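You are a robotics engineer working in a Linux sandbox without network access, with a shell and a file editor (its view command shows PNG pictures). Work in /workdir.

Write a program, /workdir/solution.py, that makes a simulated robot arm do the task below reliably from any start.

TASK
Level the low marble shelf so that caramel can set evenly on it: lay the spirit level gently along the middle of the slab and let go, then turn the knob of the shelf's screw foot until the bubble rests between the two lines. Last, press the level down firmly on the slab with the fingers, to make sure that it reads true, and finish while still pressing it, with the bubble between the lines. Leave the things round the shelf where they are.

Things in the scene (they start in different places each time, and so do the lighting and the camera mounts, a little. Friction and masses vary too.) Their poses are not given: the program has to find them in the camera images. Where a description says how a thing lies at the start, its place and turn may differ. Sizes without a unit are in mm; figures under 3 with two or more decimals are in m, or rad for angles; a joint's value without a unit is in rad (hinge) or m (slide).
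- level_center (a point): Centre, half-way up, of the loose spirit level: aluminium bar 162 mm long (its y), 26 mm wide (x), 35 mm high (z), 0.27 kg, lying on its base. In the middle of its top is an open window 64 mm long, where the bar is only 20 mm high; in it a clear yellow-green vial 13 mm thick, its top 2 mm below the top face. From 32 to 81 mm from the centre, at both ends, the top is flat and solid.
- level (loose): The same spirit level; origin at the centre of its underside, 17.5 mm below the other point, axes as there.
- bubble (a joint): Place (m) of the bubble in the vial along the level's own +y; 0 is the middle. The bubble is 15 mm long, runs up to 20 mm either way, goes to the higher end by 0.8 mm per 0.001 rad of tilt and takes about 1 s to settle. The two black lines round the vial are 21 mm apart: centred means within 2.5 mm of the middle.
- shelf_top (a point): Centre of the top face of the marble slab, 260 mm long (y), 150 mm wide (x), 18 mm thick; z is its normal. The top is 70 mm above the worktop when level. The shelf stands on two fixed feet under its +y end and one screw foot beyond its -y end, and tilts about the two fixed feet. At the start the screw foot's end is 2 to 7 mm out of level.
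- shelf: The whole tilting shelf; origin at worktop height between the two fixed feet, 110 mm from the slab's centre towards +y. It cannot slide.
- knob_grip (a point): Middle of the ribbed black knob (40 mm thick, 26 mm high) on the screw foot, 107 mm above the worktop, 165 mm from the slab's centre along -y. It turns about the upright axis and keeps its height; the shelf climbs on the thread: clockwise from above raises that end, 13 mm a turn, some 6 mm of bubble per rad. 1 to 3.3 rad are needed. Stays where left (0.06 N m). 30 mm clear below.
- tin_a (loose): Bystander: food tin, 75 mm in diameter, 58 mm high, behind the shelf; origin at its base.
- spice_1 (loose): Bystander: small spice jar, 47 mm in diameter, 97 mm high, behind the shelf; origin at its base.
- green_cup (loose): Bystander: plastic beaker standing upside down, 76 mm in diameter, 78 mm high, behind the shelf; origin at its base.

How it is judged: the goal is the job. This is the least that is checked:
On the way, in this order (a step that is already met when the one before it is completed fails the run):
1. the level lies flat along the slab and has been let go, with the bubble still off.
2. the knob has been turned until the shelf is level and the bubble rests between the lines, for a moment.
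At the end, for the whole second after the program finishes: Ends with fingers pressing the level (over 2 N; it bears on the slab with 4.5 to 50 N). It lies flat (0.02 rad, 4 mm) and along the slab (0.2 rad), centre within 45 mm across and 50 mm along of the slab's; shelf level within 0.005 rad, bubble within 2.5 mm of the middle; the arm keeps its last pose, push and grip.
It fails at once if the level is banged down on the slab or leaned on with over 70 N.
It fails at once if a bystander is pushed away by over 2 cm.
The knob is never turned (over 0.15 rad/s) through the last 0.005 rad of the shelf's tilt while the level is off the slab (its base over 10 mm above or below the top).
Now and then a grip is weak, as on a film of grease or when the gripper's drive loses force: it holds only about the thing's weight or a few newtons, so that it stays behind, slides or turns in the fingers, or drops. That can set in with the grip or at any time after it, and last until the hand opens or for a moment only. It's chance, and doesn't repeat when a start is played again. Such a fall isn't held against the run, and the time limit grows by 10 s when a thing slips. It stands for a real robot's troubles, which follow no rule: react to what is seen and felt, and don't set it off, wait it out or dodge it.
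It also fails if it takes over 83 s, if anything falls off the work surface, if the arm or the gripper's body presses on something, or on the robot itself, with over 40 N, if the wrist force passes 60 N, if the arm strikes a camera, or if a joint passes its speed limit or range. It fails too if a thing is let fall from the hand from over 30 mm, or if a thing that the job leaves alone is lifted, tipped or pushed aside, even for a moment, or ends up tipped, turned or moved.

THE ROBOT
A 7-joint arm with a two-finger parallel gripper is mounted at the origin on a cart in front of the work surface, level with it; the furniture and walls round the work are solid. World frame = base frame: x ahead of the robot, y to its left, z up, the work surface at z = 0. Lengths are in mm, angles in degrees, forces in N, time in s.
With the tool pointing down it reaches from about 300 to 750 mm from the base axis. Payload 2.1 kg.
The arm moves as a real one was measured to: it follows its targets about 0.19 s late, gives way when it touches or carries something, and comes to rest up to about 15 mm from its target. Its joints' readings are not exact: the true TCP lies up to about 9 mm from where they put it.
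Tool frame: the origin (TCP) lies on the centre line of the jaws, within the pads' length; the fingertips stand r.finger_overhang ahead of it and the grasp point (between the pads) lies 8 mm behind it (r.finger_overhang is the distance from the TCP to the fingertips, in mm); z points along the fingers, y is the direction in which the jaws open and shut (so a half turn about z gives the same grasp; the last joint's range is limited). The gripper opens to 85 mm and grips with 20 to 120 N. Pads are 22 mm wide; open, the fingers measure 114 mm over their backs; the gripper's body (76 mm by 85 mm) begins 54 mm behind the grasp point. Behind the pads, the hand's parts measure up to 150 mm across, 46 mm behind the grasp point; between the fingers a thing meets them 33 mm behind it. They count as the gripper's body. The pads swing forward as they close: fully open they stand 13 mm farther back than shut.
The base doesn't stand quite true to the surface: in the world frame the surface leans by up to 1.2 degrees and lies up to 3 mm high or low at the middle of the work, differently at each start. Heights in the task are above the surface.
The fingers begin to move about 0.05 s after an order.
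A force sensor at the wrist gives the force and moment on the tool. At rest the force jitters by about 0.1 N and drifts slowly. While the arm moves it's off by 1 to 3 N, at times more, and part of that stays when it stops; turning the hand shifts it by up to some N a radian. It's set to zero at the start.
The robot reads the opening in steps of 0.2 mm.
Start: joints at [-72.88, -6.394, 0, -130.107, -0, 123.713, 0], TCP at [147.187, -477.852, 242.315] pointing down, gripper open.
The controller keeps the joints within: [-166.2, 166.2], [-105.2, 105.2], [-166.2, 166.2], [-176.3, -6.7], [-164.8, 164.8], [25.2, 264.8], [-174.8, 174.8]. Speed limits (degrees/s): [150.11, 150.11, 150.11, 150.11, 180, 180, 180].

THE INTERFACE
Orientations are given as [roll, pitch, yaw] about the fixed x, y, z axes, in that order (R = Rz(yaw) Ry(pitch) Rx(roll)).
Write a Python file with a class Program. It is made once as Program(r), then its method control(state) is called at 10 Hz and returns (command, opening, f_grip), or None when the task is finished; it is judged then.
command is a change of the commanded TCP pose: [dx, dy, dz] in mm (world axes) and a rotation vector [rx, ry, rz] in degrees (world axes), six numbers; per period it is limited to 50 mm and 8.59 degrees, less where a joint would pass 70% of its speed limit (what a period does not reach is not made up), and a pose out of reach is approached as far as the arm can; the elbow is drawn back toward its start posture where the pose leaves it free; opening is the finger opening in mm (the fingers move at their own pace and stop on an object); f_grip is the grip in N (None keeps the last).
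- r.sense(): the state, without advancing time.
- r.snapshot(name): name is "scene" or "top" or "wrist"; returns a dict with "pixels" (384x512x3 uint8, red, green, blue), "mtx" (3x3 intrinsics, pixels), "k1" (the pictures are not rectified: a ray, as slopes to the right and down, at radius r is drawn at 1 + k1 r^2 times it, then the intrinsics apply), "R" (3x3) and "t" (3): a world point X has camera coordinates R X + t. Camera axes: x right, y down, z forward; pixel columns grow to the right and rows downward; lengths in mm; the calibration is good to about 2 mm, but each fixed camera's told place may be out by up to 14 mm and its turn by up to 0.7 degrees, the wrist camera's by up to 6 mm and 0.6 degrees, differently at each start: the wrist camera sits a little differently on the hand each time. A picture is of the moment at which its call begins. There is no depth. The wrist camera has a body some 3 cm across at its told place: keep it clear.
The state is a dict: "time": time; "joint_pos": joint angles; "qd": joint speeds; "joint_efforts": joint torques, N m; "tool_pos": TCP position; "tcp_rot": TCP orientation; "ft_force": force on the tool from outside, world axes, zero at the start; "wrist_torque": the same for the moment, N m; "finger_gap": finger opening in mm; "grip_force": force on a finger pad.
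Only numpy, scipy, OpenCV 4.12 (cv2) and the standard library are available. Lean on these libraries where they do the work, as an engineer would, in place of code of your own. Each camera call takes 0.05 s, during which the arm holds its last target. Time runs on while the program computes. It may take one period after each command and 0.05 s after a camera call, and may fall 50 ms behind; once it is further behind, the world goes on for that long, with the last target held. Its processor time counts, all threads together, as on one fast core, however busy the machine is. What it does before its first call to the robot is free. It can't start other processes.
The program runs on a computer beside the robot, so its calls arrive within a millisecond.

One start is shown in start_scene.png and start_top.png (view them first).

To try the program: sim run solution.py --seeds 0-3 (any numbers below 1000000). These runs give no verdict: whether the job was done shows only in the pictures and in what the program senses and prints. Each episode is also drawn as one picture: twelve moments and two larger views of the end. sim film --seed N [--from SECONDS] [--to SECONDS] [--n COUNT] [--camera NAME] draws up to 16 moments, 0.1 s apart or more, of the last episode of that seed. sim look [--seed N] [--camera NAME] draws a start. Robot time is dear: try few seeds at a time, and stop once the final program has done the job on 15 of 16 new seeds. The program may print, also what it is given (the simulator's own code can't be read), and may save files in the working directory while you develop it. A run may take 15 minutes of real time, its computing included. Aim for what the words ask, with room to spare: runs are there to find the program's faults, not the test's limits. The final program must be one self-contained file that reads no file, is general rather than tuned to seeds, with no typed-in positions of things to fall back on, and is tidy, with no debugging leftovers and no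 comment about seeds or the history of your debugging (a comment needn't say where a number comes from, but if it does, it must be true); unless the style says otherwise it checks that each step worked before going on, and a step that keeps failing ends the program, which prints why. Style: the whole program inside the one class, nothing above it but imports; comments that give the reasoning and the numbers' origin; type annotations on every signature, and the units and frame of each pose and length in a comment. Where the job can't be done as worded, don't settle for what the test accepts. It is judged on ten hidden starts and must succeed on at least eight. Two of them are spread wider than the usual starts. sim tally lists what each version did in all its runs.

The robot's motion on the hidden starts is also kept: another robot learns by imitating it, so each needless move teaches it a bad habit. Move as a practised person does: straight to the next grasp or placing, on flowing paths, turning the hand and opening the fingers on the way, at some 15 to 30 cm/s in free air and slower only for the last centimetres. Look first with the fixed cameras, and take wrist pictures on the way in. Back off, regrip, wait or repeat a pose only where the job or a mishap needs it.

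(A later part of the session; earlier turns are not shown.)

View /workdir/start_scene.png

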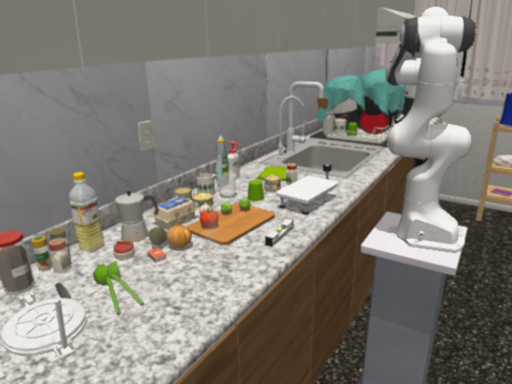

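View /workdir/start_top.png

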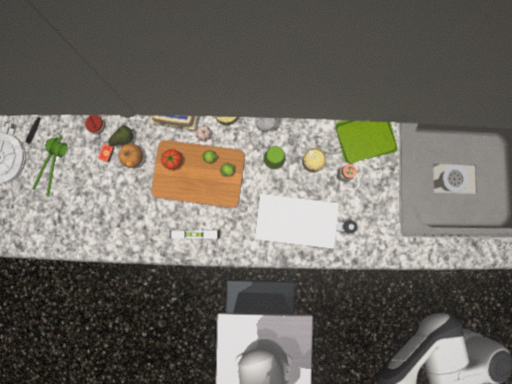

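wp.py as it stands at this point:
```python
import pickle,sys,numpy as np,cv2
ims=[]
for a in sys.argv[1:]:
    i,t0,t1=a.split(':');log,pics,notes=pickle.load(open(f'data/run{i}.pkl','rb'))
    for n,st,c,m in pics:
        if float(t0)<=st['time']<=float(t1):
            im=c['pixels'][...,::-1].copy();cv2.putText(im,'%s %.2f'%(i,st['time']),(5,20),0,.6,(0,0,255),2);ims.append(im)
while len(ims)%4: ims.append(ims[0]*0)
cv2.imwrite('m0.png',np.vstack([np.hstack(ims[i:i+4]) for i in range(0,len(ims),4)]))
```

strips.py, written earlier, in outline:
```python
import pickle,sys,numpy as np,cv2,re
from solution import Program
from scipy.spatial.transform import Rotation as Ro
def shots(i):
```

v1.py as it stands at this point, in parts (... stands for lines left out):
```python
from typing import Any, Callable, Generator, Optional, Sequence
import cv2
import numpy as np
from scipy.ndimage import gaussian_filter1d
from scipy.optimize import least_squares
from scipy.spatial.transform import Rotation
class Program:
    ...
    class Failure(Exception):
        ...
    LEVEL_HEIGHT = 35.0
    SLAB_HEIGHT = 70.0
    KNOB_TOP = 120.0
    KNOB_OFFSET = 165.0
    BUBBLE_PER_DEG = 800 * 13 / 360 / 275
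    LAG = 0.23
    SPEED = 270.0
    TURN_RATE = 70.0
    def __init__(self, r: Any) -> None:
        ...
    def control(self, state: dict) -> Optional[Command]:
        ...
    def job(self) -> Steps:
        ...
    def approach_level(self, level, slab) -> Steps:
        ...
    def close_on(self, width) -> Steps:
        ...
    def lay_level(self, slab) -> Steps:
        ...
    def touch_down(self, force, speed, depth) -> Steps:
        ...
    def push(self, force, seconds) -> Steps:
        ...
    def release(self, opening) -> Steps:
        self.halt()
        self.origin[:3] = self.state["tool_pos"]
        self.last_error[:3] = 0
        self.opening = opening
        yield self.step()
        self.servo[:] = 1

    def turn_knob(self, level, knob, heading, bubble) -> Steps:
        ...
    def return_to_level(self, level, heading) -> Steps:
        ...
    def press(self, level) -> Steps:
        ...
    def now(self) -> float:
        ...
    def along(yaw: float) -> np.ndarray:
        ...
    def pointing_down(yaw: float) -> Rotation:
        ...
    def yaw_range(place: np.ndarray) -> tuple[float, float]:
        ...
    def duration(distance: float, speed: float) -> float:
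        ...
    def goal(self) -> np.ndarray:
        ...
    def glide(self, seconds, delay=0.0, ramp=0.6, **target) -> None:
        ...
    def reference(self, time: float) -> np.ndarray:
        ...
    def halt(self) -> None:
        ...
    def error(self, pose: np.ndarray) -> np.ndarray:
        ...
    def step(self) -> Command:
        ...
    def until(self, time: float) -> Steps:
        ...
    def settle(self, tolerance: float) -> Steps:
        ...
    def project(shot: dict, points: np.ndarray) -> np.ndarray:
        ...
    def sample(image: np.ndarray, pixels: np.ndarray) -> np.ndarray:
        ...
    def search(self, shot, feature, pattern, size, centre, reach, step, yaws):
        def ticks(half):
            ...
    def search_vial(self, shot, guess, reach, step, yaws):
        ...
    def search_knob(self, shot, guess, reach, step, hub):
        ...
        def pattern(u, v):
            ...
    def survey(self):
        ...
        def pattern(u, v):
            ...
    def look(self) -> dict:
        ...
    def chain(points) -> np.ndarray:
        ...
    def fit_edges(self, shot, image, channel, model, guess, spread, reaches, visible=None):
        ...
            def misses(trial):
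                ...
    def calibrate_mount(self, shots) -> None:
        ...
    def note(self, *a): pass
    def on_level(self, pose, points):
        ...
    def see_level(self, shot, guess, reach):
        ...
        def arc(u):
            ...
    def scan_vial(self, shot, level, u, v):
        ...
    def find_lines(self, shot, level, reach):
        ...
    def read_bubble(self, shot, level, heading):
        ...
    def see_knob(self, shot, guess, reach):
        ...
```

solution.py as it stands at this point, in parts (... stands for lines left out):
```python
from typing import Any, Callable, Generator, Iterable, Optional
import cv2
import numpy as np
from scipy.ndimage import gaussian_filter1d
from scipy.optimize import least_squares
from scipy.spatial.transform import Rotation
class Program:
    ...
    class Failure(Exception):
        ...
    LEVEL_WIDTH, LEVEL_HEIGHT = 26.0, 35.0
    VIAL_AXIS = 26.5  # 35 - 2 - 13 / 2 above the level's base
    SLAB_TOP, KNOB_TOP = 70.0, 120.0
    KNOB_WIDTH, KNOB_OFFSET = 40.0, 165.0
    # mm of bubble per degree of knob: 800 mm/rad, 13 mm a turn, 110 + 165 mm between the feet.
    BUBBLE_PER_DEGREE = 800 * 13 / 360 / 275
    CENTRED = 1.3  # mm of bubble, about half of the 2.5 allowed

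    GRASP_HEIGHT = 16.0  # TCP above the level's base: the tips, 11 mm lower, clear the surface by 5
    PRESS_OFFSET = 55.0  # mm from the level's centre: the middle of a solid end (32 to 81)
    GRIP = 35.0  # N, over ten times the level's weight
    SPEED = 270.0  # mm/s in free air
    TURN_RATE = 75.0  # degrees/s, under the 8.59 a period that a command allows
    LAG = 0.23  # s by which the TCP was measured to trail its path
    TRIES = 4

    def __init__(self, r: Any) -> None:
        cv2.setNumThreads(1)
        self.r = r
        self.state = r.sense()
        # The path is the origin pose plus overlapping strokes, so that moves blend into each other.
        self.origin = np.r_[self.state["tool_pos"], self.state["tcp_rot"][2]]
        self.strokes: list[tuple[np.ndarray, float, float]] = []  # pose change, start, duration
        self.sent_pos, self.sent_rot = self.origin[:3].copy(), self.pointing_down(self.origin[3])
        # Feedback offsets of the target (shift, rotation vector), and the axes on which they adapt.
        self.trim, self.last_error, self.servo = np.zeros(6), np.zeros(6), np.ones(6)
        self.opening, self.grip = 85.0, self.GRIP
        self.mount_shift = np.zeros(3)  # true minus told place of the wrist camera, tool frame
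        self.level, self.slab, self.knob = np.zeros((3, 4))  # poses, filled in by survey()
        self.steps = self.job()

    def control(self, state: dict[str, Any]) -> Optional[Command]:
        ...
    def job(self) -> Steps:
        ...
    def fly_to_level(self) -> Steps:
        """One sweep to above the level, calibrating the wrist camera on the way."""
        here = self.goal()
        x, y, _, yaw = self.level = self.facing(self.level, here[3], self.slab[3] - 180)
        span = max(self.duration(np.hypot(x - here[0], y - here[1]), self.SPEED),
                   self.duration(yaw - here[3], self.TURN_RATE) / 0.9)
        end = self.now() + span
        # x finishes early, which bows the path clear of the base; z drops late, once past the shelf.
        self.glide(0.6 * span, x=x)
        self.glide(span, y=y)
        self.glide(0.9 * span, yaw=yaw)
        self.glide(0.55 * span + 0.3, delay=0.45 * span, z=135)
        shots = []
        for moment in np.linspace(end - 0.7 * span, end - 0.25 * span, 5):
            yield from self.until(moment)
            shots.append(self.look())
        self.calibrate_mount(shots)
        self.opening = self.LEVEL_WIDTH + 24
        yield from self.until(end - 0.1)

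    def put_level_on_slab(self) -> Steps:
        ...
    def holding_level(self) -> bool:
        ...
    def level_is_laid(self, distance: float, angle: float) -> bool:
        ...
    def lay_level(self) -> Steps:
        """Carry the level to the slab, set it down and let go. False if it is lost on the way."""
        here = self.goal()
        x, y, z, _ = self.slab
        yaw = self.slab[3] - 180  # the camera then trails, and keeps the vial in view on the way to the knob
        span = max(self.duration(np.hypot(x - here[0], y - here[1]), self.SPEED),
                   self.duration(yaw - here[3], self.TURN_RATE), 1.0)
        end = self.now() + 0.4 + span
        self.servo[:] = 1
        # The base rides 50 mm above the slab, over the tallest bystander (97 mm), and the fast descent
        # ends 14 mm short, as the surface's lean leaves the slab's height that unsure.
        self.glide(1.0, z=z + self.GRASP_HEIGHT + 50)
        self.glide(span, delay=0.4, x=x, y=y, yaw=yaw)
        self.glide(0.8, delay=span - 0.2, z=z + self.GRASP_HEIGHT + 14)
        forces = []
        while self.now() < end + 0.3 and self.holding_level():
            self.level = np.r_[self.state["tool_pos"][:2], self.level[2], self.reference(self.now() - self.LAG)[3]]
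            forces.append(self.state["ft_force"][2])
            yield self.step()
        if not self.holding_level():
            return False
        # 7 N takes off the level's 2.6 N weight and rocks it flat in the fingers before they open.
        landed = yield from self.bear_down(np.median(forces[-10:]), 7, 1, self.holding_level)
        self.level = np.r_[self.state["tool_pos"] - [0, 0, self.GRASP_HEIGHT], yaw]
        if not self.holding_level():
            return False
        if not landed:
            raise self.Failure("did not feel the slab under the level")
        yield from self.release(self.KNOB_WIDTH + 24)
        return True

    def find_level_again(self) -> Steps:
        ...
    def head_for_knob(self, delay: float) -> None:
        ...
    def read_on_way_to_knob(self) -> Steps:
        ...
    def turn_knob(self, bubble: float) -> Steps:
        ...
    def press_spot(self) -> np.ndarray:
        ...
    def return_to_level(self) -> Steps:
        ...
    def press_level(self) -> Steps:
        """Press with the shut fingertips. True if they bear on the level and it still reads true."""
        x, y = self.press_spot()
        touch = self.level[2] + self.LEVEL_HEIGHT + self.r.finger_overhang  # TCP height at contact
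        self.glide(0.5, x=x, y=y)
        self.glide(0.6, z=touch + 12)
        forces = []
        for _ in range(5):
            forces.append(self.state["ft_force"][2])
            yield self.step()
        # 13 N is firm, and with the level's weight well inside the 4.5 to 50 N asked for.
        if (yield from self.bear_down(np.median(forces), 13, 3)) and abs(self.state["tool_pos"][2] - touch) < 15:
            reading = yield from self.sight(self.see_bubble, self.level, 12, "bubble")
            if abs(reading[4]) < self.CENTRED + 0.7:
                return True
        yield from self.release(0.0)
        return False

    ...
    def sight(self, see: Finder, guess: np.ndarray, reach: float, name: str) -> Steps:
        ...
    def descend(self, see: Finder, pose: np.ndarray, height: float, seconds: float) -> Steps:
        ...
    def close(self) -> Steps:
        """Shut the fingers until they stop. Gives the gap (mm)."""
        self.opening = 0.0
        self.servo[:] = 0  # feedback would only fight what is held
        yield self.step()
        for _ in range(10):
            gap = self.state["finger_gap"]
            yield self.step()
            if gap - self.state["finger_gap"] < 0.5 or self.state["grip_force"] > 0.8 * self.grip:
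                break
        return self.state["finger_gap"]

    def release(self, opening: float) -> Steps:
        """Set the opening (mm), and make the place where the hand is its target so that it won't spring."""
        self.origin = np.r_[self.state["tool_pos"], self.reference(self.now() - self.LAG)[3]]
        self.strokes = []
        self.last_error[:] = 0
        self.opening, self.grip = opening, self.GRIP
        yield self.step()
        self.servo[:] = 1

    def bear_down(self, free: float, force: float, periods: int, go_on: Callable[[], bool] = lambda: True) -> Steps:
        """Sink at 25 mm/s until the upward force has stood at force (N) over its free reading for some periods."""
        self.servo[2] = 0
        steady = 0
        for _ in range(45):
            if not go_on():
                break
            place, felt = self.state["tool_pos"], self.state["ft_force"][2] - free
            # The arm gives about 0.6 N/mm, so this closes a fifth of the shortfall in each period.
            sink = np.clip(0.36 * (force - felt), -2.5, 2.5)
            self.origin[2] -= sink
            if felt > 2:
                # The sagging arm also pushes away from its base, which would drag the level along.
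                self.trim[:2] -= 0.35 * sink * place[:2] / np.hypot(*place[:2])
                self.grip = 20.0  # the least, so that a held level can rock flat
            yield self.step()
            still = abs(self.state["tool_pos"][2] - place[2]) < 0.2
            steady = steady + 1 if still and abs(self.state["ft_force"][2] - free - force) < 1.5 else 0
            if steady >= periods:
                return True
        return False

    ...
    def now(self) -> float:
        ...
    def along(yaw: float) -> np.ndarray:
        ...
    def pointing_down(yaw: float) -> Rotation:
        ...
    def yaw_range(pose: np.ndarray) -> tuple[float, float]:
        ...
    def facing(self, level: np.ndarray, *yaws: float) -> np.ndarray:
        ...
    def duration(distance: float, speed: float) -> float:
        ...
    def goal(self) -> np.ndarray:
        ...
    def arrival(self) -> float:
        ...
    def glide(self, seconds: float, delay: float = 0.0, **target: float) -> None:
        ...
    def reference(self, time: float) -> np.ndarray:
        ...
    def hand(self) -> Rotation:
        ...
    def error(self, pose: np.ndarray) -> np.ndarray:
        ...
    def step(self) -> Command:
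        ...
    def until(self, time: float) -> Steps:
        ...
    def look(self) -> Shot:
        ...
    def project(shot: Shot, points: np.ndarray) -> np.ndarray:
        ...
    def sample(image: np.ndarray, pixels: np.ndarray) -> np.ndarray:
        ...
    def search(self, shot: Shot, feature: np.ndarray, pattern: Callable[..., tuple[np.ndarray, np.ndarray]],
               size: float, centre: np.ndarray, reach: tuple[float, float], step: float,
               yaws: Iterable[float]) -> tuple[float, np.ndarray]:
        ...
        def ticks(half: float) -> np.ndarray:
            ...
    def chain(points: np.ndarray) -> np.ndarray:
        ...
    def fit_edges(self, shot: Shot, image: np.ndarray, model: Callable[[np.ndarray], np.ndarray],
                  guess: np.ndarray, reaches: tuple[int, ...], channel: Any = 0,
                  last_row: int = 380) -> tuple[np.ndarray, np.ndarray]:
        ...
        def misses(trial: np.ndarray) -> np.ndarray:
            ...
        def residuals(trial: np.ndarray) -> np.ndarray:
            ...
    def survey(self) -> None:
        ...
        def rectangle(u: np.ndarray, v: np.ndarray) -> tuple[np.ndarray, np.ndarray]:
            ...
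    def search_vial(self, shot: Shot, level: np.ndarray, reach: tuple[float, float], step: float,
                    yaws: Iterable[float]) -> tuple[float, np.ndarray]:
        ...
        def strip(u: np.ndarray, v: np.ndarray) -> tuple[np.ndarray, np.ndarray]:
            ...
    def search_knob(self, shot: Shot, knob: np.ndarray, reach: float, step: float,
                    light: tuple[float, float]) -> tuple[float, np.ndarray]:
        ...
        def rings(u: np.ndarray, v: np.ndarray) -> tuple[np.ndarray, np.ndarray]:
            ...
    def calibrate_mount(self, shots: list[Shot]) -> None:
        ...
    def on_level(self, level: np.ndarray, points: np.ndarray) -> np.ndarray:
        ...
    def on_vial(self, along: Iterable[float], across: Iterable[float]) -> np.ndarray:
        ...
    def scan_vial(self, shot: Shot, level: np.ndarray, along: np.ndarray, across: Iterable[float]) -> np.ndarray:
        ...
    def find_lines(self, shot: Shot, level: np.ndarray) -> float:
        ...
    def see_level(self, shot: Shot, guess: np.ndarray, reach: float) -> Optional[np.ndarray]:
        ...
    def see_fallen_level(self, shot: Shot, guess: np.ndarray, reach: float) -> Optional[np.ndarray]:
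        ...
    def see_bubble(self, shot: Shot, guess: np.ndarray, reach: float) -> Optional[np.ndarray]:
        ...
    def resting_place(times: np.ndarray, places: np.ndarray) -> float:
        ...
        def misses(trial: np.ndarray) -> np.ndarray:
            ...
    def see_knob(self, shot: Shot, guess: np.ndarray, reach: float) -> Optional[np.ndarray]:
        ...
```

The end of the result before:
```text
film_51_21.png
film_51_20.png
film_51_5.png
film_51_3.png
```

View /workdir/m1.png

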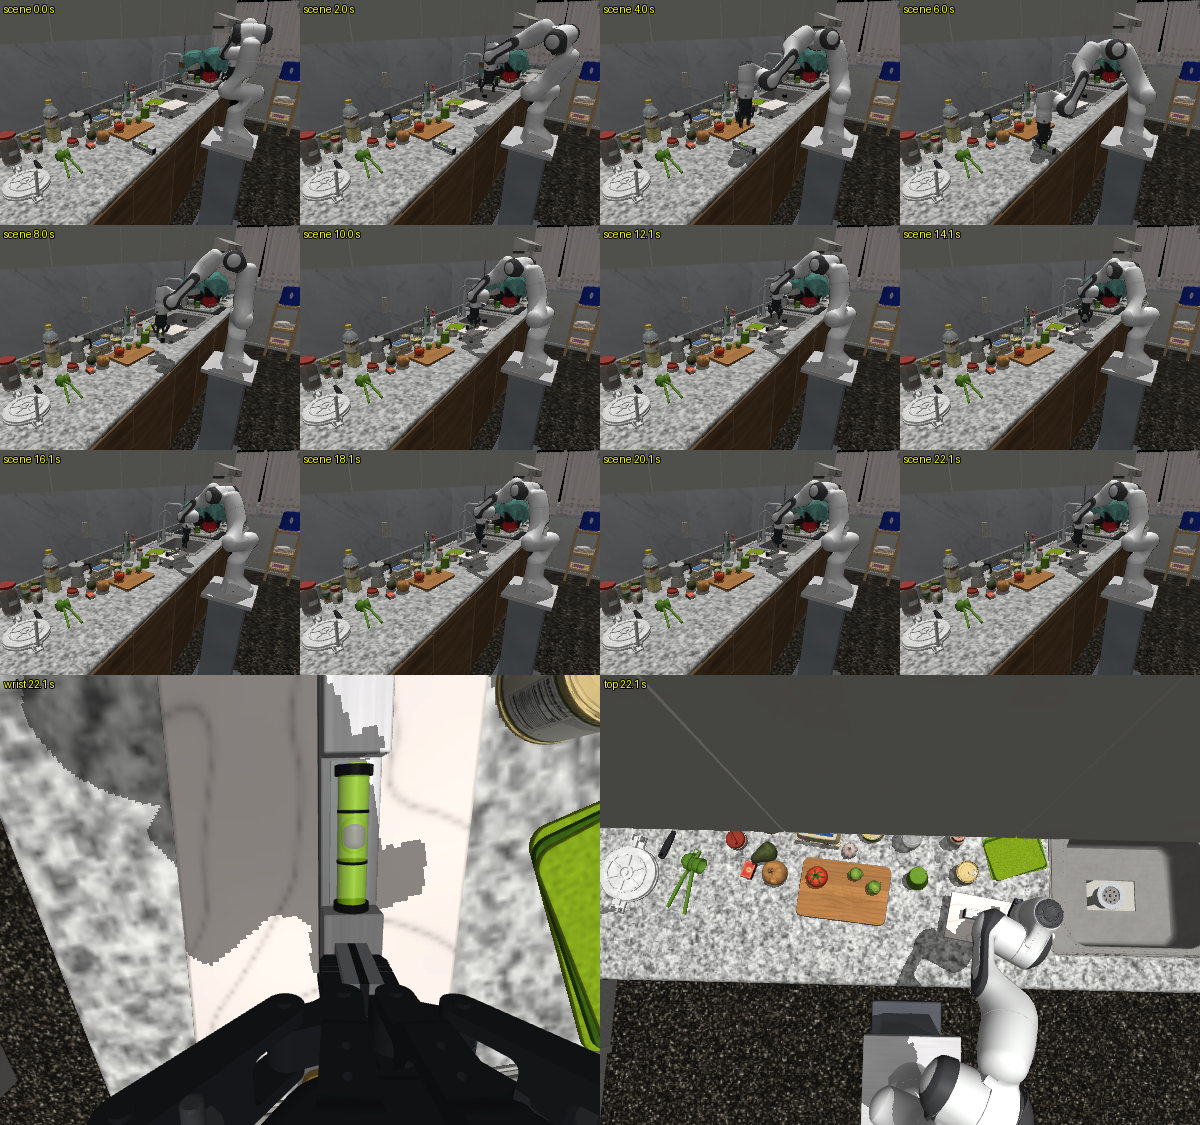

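```bash
cd /workdir; python3 - <<'E'
s=open('solution.py').read()
def rep(a,b):
    global s
    assert s.count(a)==1,a
    s=s.replace(a,b)
rep("""                self.grip = 20.0  # the least, so that a held level can rock flat
""","")
rep("self.opening, self.grip = opening, self.GRIP","self.opening = opening")
rep("self.opening, self.grip = 85.0, self.GRIP","self.opening = 85.0")
rep("0.8 * self.grip","0.8 * self.GRIP")
rep("self.opening, self.grip\n","self.opening, self.GRIP\n")
rep("GRIP = 35.0  # N, over ten times the level's weight","GRIP = 30.0  # N, some ten times the level's weight")
rep("""        span = max(self.duration(np.hypot(x - here[0], y - here[1]), self.SPEED),
                   self.duration(yaw - here[3], self.TURN_RATE), 1.0)""","""        distance = np.hypot(x - here[0], y - here[1])
        span = max(self.duration(distance, self.SPEED), self.duration(yaw - here[3], self.TURN_RATE), 1.0)""")
rep("""        # The base rides 50 mm above the slab, over the tallest bystander (97 mm), and the fast descent
        # ends 14 mm short, as the surface's lean leaves the slab's height that unsure.
""","""        # The base rides 50 mm above the slab, over the tallest bystander (97 mm). The fast descent ends
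        # short by as much as the surface's lean (1.2 degrees) can raise the slab over the way carried.
""")
rep("self.GRASP_HEIGHT + 14)","self.GRASP_HEIGHT + max(14, 4 + 0.021 * distance))")
rep("""            forces.append(self.state["ft_force"][2])
            yield self.step()
        if not self.holding_level():
            return False
        # 7 N""","""            forces.append(self.state["ft_force"][2])
            self.servo[2] = self.now() < end - 0.4  # a trim built up in the descent would stall its end
            yield self.step()
        if not self.holding_level():
            return False
        # 8 N""")
rep("while self.now() < end + 0.3 and","while self.now() < end + 0.15 and")
rep("[-10:]), 7, 1,","[-10:]), 8, 1,")
open('solution.py','w').write(s)
E
cat > inj_tail.py <<'E'

_D = Program
class Program(_D):
    def control(s, st):
        c=super().control(st)
        if c is None: return c
        if not hasattr(s,'t_inj'): s.t_inj=None
        x,y,z=st['tool_pos']
        lay=s.ph.endswith('lay_level') or s.ph.endswith('lay_level/bear_down')
        hit={'lift':lay and z>s.level[2]+19,'mid':lay and z>100 and y<s.slab[1]+300,'slab':lay and y<s.slab[1]+110,'late':lay and 'bear' in s.ph,
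             'knob':s.ph.startswith('turn_knob') and st['grip_force']>20 and abs(st['qd'][6])>55}[MODE]
        if hit and s.t_inj is None: s.t_inj=st['time']; print('INJECT',MODE,st['time'],st['tool_pos'])
        if s.t_inj is not None and st['time']<s.t_inj+(0.9 if MODE=='knob' else 0.15): return c[0],(43 if MODE=='knob' else 29),c[2]
        return c
E
for m in lift:22 mid:16 slab:13 late:23 knob:19; do (cat solution.py dev_tail.py; echo "MODE='${m%:*}'"; cat inj_tail.py) > inj.py; sim run inj.py --seeds ${m#*:} | grep -v " run$"; done
```

```text
seed 22: ran (26.52 s, 0.22 s of it while the program computed)
  peaks (forces smoothed over 0.04 s; joint_speed as a share of its limit): {'wrist_N': 17.88, 'joint_speed': 0.43}
  printed:
    INJECT lift 6.2167 [403.7 390.2  19.5]
    8.02 FALLEN [406.9 393.9  -5.2 135.1]
    15.67 rest 9.31 [7.2 6.6 6.1 6.9 7.3 8.1 8.6 9.1]
    22.92 bubble -0.05
    25.17 bubble -0.10
    id 43306 F [-1.9  0.9 12.9] tcp [ 414.9 -209.3  116.4] q7max 143  [ 418.  -154.    65.6  -94. ]  [ 419.9 -153.9   67.6  -92.6]
seed 22 drawn, picture: /workdir/pics/film_52_22.png
seed 16: ran (11.3 s, 0.85 s of it while the program computed)
  peaks (forces smoothed over 0.04 s; joint_speed as a share of its limit): {'wrist_N': 4.58, 'joint_speed': 0.3}
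  printed:
    INJECT mid 6.75 [457.  153.  127.7]
    8.55 NOLEVEL None
    8.55 NOLEVEL None
    8.55 FALLEN None
    8.83 NOLEVEL None
    8.83 NOLEVEL None
    8.83 FALLEN None
    9.12 NOLEVEL None
    9.12 NOLEVEL None
    9.12 FALLEN None
    9.42 NOLEVEL None
    9.42 NOLEVEL None
    9.42 FALLEN None
    9.71 NOLEVEL None
    9.71 NOLEVEL None
    9.71 FALLEN None
    Stopped: the wrist camera does not see the level upright
    id 39681 F [-0.2 -0.  -0.1] tcp [478.4  75.4 158.3] q7max 140  [409.2 283.5  -0.8 -92.4]  [408.5 284.   -0.7 -92.3]
seed 16 drawn, picture: /workdir/pics/film_53_16.png
seed 13: ran (12.57 s, 0.82 s of it while the program computed)
  peaks (forces smoothed over 0.04 s; joint_speed as a share of its limit): {'wrist_N': 5.19, 'joint_speed': 0.31}
  printed:
    INJECT slab 8.0417 [539.9  -3.6 130.2]
    9.84 NOLEVEL None
    9.84 NOLEVEL None
    9.84 FALLEN None
    10.12 NOLEVEL None
    10.12 NOLEVEL None
    10.12 FALLEN None
    10.42 NOLEVEL None
    10.42 NOLEVEL None
    10.42 FALLEN None
    10.70 NOLEVEL None
    10.70 NOLEVEL None
    10.70 FALLEN None
    10.98 NOLEVEL None
    10.98 NOLEVEL None
    10.98 FALLEN None
    Stopped: the wrist camera does not see the level upright
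    id 44079 F [0.4 0.2 0.1] tcp [554.  -67.9 158.3] q7max 151  [ 469.8  342.2   -1.3 -103.4]  [ 469.1  341.9   -2.  -103.7]
seed 13 drawn, picture: /workdir/pics/film_54_13.png
seed 23: ran (22.34 s, 0.14 s of it while the program computed)
  peaks (forces smoothed over 0.04 s; joint_speed as a share of its limit): {'wrist_N': 12.72, 'joint_speed': 0.41}
  printed:
    INJECT late 8.7417 [ 548.8 -231.4   97.1]
    10.94 NOLEVEL None
    10.94 bubble None
    11.99 rest 10.91 [11.7 11.6 11.6 11.4 11.2 11.5 10.8]
    18.64 bubble -0.05
    20.99 bubble -0.10
    id 39664 F [-1.4  2.  12.4] tcp [ 551.  -285.   120.9] q7max 155  [ 553.6 -230.2   68.9  -91.8]  [ 554.5 -230.2   71.4  -90.5]
seed 23 drawn, picture: /workdir/pics/film_55_23.png
seed 19: ran (31.77 s, 0.17 s of it while the program computed)
  peaks (forces smoothed over 0.04 s; joint_speed as a share of its limit): {'wrist_N': 13.23, 'joint_speed': 0.51}
  printed:
    11.72 NOLEVEL None
    11.72 bubble None
    11.88 NOLEVEL None
    11.88 bubble None
    12.03 NOLEVEL None
    12.03 bubble None
    12.32 NOLEVEL None
    12.32 bubble None
    12.47 NOLEVEL None
    12.47 bubble None
    13.93 NOLEVEL None
    13.93 bubble None
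    14.07 bubble 15.85
    INJECT knob 17.325 [ 477.8 -246.6  104.2]
    21.62 NOLEVEL None
    21.62 bubble None
    21.77 NOLEVEL None
    21.77 bubble None
    21.93 bubble 7.05
    28.27 bubble -0.30
    30.43 bubble -0.45
    id 39384 F [-2.2  1.2 12.4] tcp [ 507.2 -129.2  112.4] q7max 162  [ 516.4  -75.3   59.3 -100.2]  [ 518.3  -76.1   64.  -100. ]
seed 19 drawn, picture: /workdir/pics/film_56_19.png
```

```bash
cd /workdir; python3 wp.py 39681:8.5:8.6 44079:9.8:9.9 39384:11.5:14.1 39384:21.5:22 39664:10.9:11
```

View /workdir/m0.png

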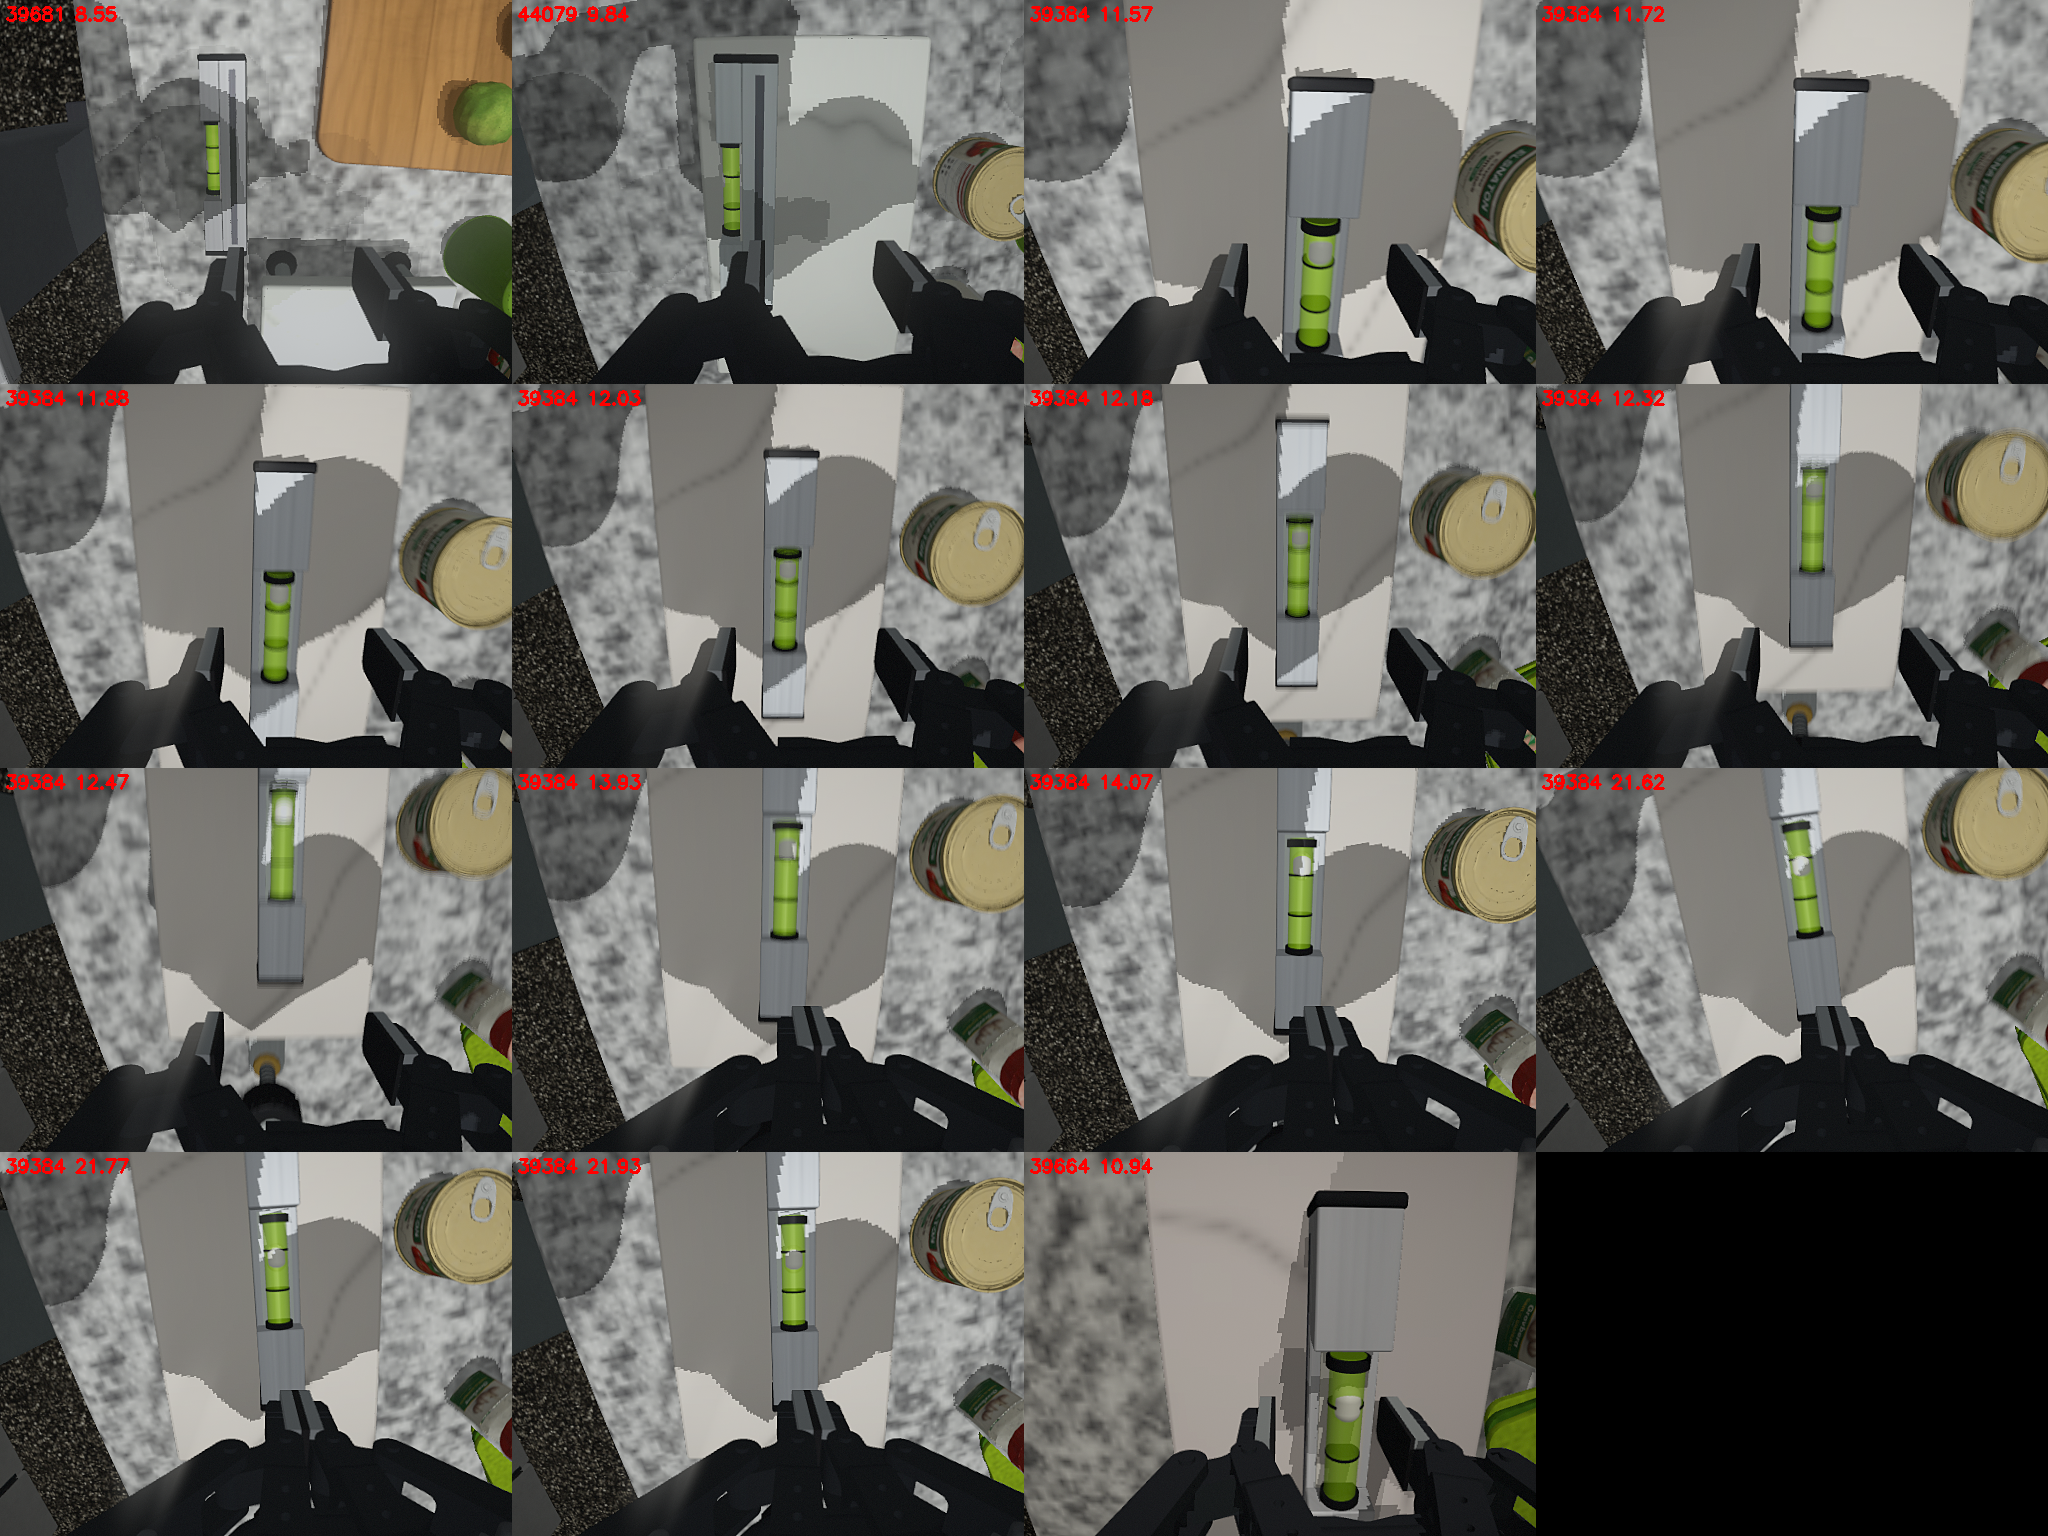

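```bash
cd /workdir; cat > dbg.py <<'E'
import pickle,sys,numpy as np,cv2,re
from solution import Program
from strips import shots
np.set_printoptions(precision=1,suppress=True,linewidth=200)
class D(Program):
    def __init__(s): s.slab=np.array([0,0,0,90.])
    def fit_edges(s,*a,**k):
        o=super().fit_edges(*a,**k);m=o[1].reshape(2,-1);print('   start',a[3],'fit',o[0],m[:,:8].sum(1),m[:,8:-12].sum(1),m[:,-12:].sum(1));return o
    def search_vial(s,*a): o=super().search_vial(*a);print('   vial %.2f'%o[0],o[1],end='');return o
P=D()
for i,t0,t1,g in ((39384,11.4,22,[516.5,-76,60,-100]),(39664,10.9,11.2,[553,-231,69,-92]),(41422,9.6,9.9,[594,-246,68,-87])):
    S,notes,log=shots(i)
    for t,s in S.items():
        if t0<=float(t)<=t1 and not 14.5<float(t)<21:
            print(t,'gap %.0f'%s['gap'],end='');o=P.see_bubble(s,np.array(g,float),12);print('        ->',o)
for i in (38262,37419,38661,38663):
    S,notes,log=shots(i);s=list(S.values())[-1];g=np.r_[s['st']['tool_pos'][:2],-3,-90]
    print(i,P.see_fallen_level(s,g,130))
E
python3 dbg.py
```

```text
11.43 gap 64   vial 0.82 [ 515.   -83.5   60.  -100. ]   start [ 515.9  -78.4   60.  -100. ] fit [ 517.9  -78.2   60.7 -100.1] [0 0] [0 0] [6 3]
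        -> None
11.57 gap 64   vial 0.82 [ 515.   -83.5   60.  -100. ]   start [ 515.7  -79.4   60.  -100. ] fit [ 517.3  -78.5   62.8 -100.9] [0 0] [6 6] [11 12]
        -> [ 517.3  -78.5   62.8 -100.9   16.9]
11.72 gap 64   vial 0.85 [515. -88.  60. -97.]   start [ 513.4 -100.9   60.   -97. ] fit [ 513.  -102.    59.8 -100.7] [0 0] [0 4] [9 9]
        -> None
11.88 gap 64   vial 0.85 [515. -88.  60. -97.]   start [ 513.4 -100.9   60.   -97. ] fit [ 512.8 -103.2   58.2 -100.6] [0 0] [4 0] [9 9]
        -> None
12.03 gap 64   vial 0.86 [ 515.  -82.   60. -100.]   start [ 515.6  -78.8   60.  -100. ] fit [ 517.2  -78.3   58.9 -100.9] [0 8] [0 0] [12 12]
        -> None
12.18 gap 64   vial 0.89 [ 515.  -82.   60. -100.]   start [ 515.5  -79.4   60.  -100. ] fit [ 517.1  -79.    61.7 -100.7] [0 6] [0 0] [12 12]
        -> None
12.32 gap 64   vial 0.88 [515. -85.  60. -97.]   start [515.4 -81.4  60.  -97. ] fit [ 516.1  -82.7   56.9 -100.9] [8 0] [0 0] [12 12]
        -> None
12.47 gap 64   vial 0.84 [ 515.   -80.5   60.  -100. ]   start [ 515.4  -78.3   60.  -100. ] fit [ 516.1  -82.9   52.9 -101. ] [8 0] [0 0] [12 12]
        -> None
13.93 gap 0   vial 0.88 [ 515.  -79.   60. -100.]   start [ 515.4  -76.7   60.  -100. ] fit [ 516.7  -76.9   56.1 -100.7] [0 0] [2 0] [12 12]
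        -> None
14.07 gap 0   vial 0.84 [ 515.   -80.5   60.  -100. ]   start [ 515.5  -77.7   60.  -100. ] fit [ 516.4  -78.2   60.2 -100.9] [0 0] [6 5] [12 12]
        -> [ 516.4  -78.2   60.2 -100.9   15.8]
21.62 gap 0   vial 0.85 [ 516.5  -80.5   60.  -100. ]   start [ 517.2  -76.5   60.  -100. ] fit [ 516.5  -77.5   52.2 -100.5] [0 0] [6 0] [12 12]
        -> None
21.77 gap 0   vial 0.85 [ 515.  -79.   60. -100.]   start [ 515.5  -76.4   60.  -100. ] fit [ 516.7  -77.3   58.4 -100.7] [0 0] [6 0] [12 12]
        -> None
21.93 gap 0   vial 0.84 [ 515.   -80.5   60.  -100. ]   start [ 515.7  -76.6   60.  -100. ] fit [ 516.8  -77.2   59.6 -100.8] [0 0] [6 3] [12 12]
        -> [ 516.8  -77.2   59.6 -100.8    7. ]
10.94 gap 46   vial 0.77 [ 553.  -241.5   69.   -89. ]   start [ 553.2 -253.6   69.   -89. ] fit [ 553.4 -251.1   71.8  -91.6] [0 0] [0 6] [6 6]
        -> None
11.09 gap 64   vial 0.80 [ 553.  -241.5   69.   -89. ]   start [ 553.2 -253.4   69.   -89. ] fit [ 553.5 -251.4   71.4  -91.5] [0 0] [0 6] [6 6]
        -> None
9.64 gap 64   vial 0.82 [ 595.5 -256.5   68.   -87. ]   start [ 595.  -247.5   68.   -87. ] fit [ 595.3 -245.8   71.7  -86.7] [0 8] [6 0] [12 11]
        -> [ 595.3 -245.8   71.7  -86.7    8.3]
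9.79 gap 64   vial 0.80 [ 595.5 -256.5   68.   -87. ]   start [ 595.  -247.7   68.   -87. ] fit [ 595.  -246.3   70.7  -87. ] [0 8] [6 0] [11 10]
        -> [ 595.  -246.3   70.7  -87.     8.8]
   vial 0.82 [437.8 104.1  -3.   96. ]   vial 0.69 [430.3 129.1  67.   96. ]   vial 0.82 [437.8 104.1  -3.   96. ]   start [437.5 107.   -3.   96. ] fit [438.2 106.5  -2.4  95.4] [8 8] [6 6] [11 12]
38262 [438.2 106.5  -2.4  95.4]
   vial 0.85 [423.4 147.8  -3.   24. ]   vial 0.65 [408.4 162.8  67.   24. ]   vial 0.86 [423.4 147.8  -3.   24. ]   start [423.9 148.   -3.   24. ] fit [424.4 147.5  -2.1  21.8] [8 8] [6 6] [12 12]
37419 [424.4 147.5  -2.1  21.8]
   vial 0.75 [446.2 132.2  -3.   72. ]   vial 0.51 [433.7 144.7  67.   84. ]   vial 0.84 [446.2 133.7  -3.   78. ]   start [446.2 133.6  -3.   78. ] fit [450.3 129.6 -13.8  77.3] [7 7] [5 5] [12  0]
   vial 0.52 [435.2 152.2  67.   78. ]   start [434.5 148.9  67.   78. ] fit [438.4 145.7  56.7  77.5] [0 0] [2 2] [12  0]
38661 None
   vial 0.59 [501.  255.3  -3.   48. ]   vial 0.29 [481.  290.3  67.   60. ]   vial 0.61 [502.5 256.8  -3.   51. ]   start [503.1 257.6  -3.   51. ] fit [507.  251.  -13.   49.6] [7 6] [4 3] [12  0]
   vial 0.27 [482.5 293.3  67.   63. ]38663 None
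```

```bash
cd /workdir; cat > caps.py <<'E'
import glob,numpy as np,cv2,re
from strips import *
np.set_printoptions(precision=1,suppress=True,linewidth=200)
ims=[]
for f in sorted(glob.glob('data/run*.pkl')):
    i=f[8:-4];L=list(levels(i))
    if len(L)<2: continue
    t,s,p=L[1]
    u=np.arange(-90,90,.05);U,V=np.meshgrid(u,np.linspace(-6,6,7))
    g=P.sample(s['pixels'].astype(np.float32),P.project(s,P.on_level(p,np.dstack([U,V,0*U+35])))).mean(0)[:,1]
    d=np.gradient(g);e=lambda a,b,sg:u[(u>a)&(u<b)][np.argmax(cv2.GaussianBlur(sg*d[None],(0,0),6)[0][(u>a)&(u<b)])]
    o1,i1,i2,o2=e(-86,-78,-1),e(-80,-74,1),e(74,80,-1),e(78,86,1)
    cam=(-s['R'].T@s['t']-p[:3])[:2]@P.along(p[3])
    print(i,'cam %.0f'%cam,np.array([o1,i1,i2,o2]),'outer/inner*77= %.2f'%((o2-o1)/(i2-i1)*77),'z %.1f'%p[2])
E
python3 caps.py
```

```text
37419 cam -73 [-81.5 -76.9  77.3  81.8] outer/inner*77= 81.52 z -2.5
38262 cam -77 [-81.6 -77.   77.1  81.7] outer/inner*77= 81.62 z -6.8
38661 cam -82 [-81.8 -77.   77.   81.7] outer/inner*77= 81.80 z -7.8
38663 cam -68 [-81.3 -77.1  77.3  80.2] outer/inner*77= 80.57 z -9.5
39384 cam -66 [-81.4 -76.9  77.4  81.2] outer/inner*77= 81.12 z -1.8
39664 cam -71 [-81.2 -76.8  77.1  82.1] outer/inner*77= 81.68 z -2.7
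39681 cam -67 [-81.7 -77.   77.4  81.3] outer/inner*77= 81.32 z -0.7
39959 cam -67 [-81.4 -76.9  77.2  81.6] outer/inner*77= 81.45 z -6.4
40139 cam -66 [-81.7 -77.2  77.1  80.9] outer/inner*77= 81.14 z 0.2
40378 cam -72 [-81.5 -76.9  77.2  81.7] outer/inner*77= 81.52 z -2.2
40641 cam -72 [-81.7 -77.   77.5  82. ] outer/inner*77= 81.59 z 1.7
40837 cam -79 [-81.7 -77.1  77.1  81.7] outer/inner*77= 81.65 z -2.2
40940 cam -72 [-81.4 -76.9  77.3  81.3] outer/inner*77= 81.22 z -2.5
41079 cam -70 [-81.6 -77.1  77.   80.9] outer/inner*77= 81.17 z -0.1
41422 cam -65 [-81.6 -76.9  77.6  81.4] outer/inner*77= 81.24 z -4.0
42257 cam -78 [-82.  -77.   77.2  81.3] outer/inner*77= 81.57 z -6.1
42538 cam -81 [-81.8 -77.   77.1  81. ] outer/inner*77= 81.37 z 2.7
43071 cam -78 [-81.9 -77.   76.9  81.5] outer/inner*77= 81.73 z 2.8
43306 cam -74 [-81.7 -76.9  77.3  81.8] outer/inner*77= 81.64 z -5.4
43341 cam -84 [-82.  -77.1  77.1  81.1] outer/inner*77= 81.47 z 2.5
44017 cam -76 [-82.  -77.   77.2  81.9] outer/inner*77= 81.82 z -0.4
44079 cam -83 [-82.3 -77.1  77.   81.6] outer/inner*77= 81.90 z -2.0
44310 cam -85 [-82.  -77.   77.2  81.2] outer/inner*77= 81.52 z 0.7
44874 cam -68 [-81.7 -77.1  77.2  81.1] outer/inner*77= 81.24 z -3.1
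```

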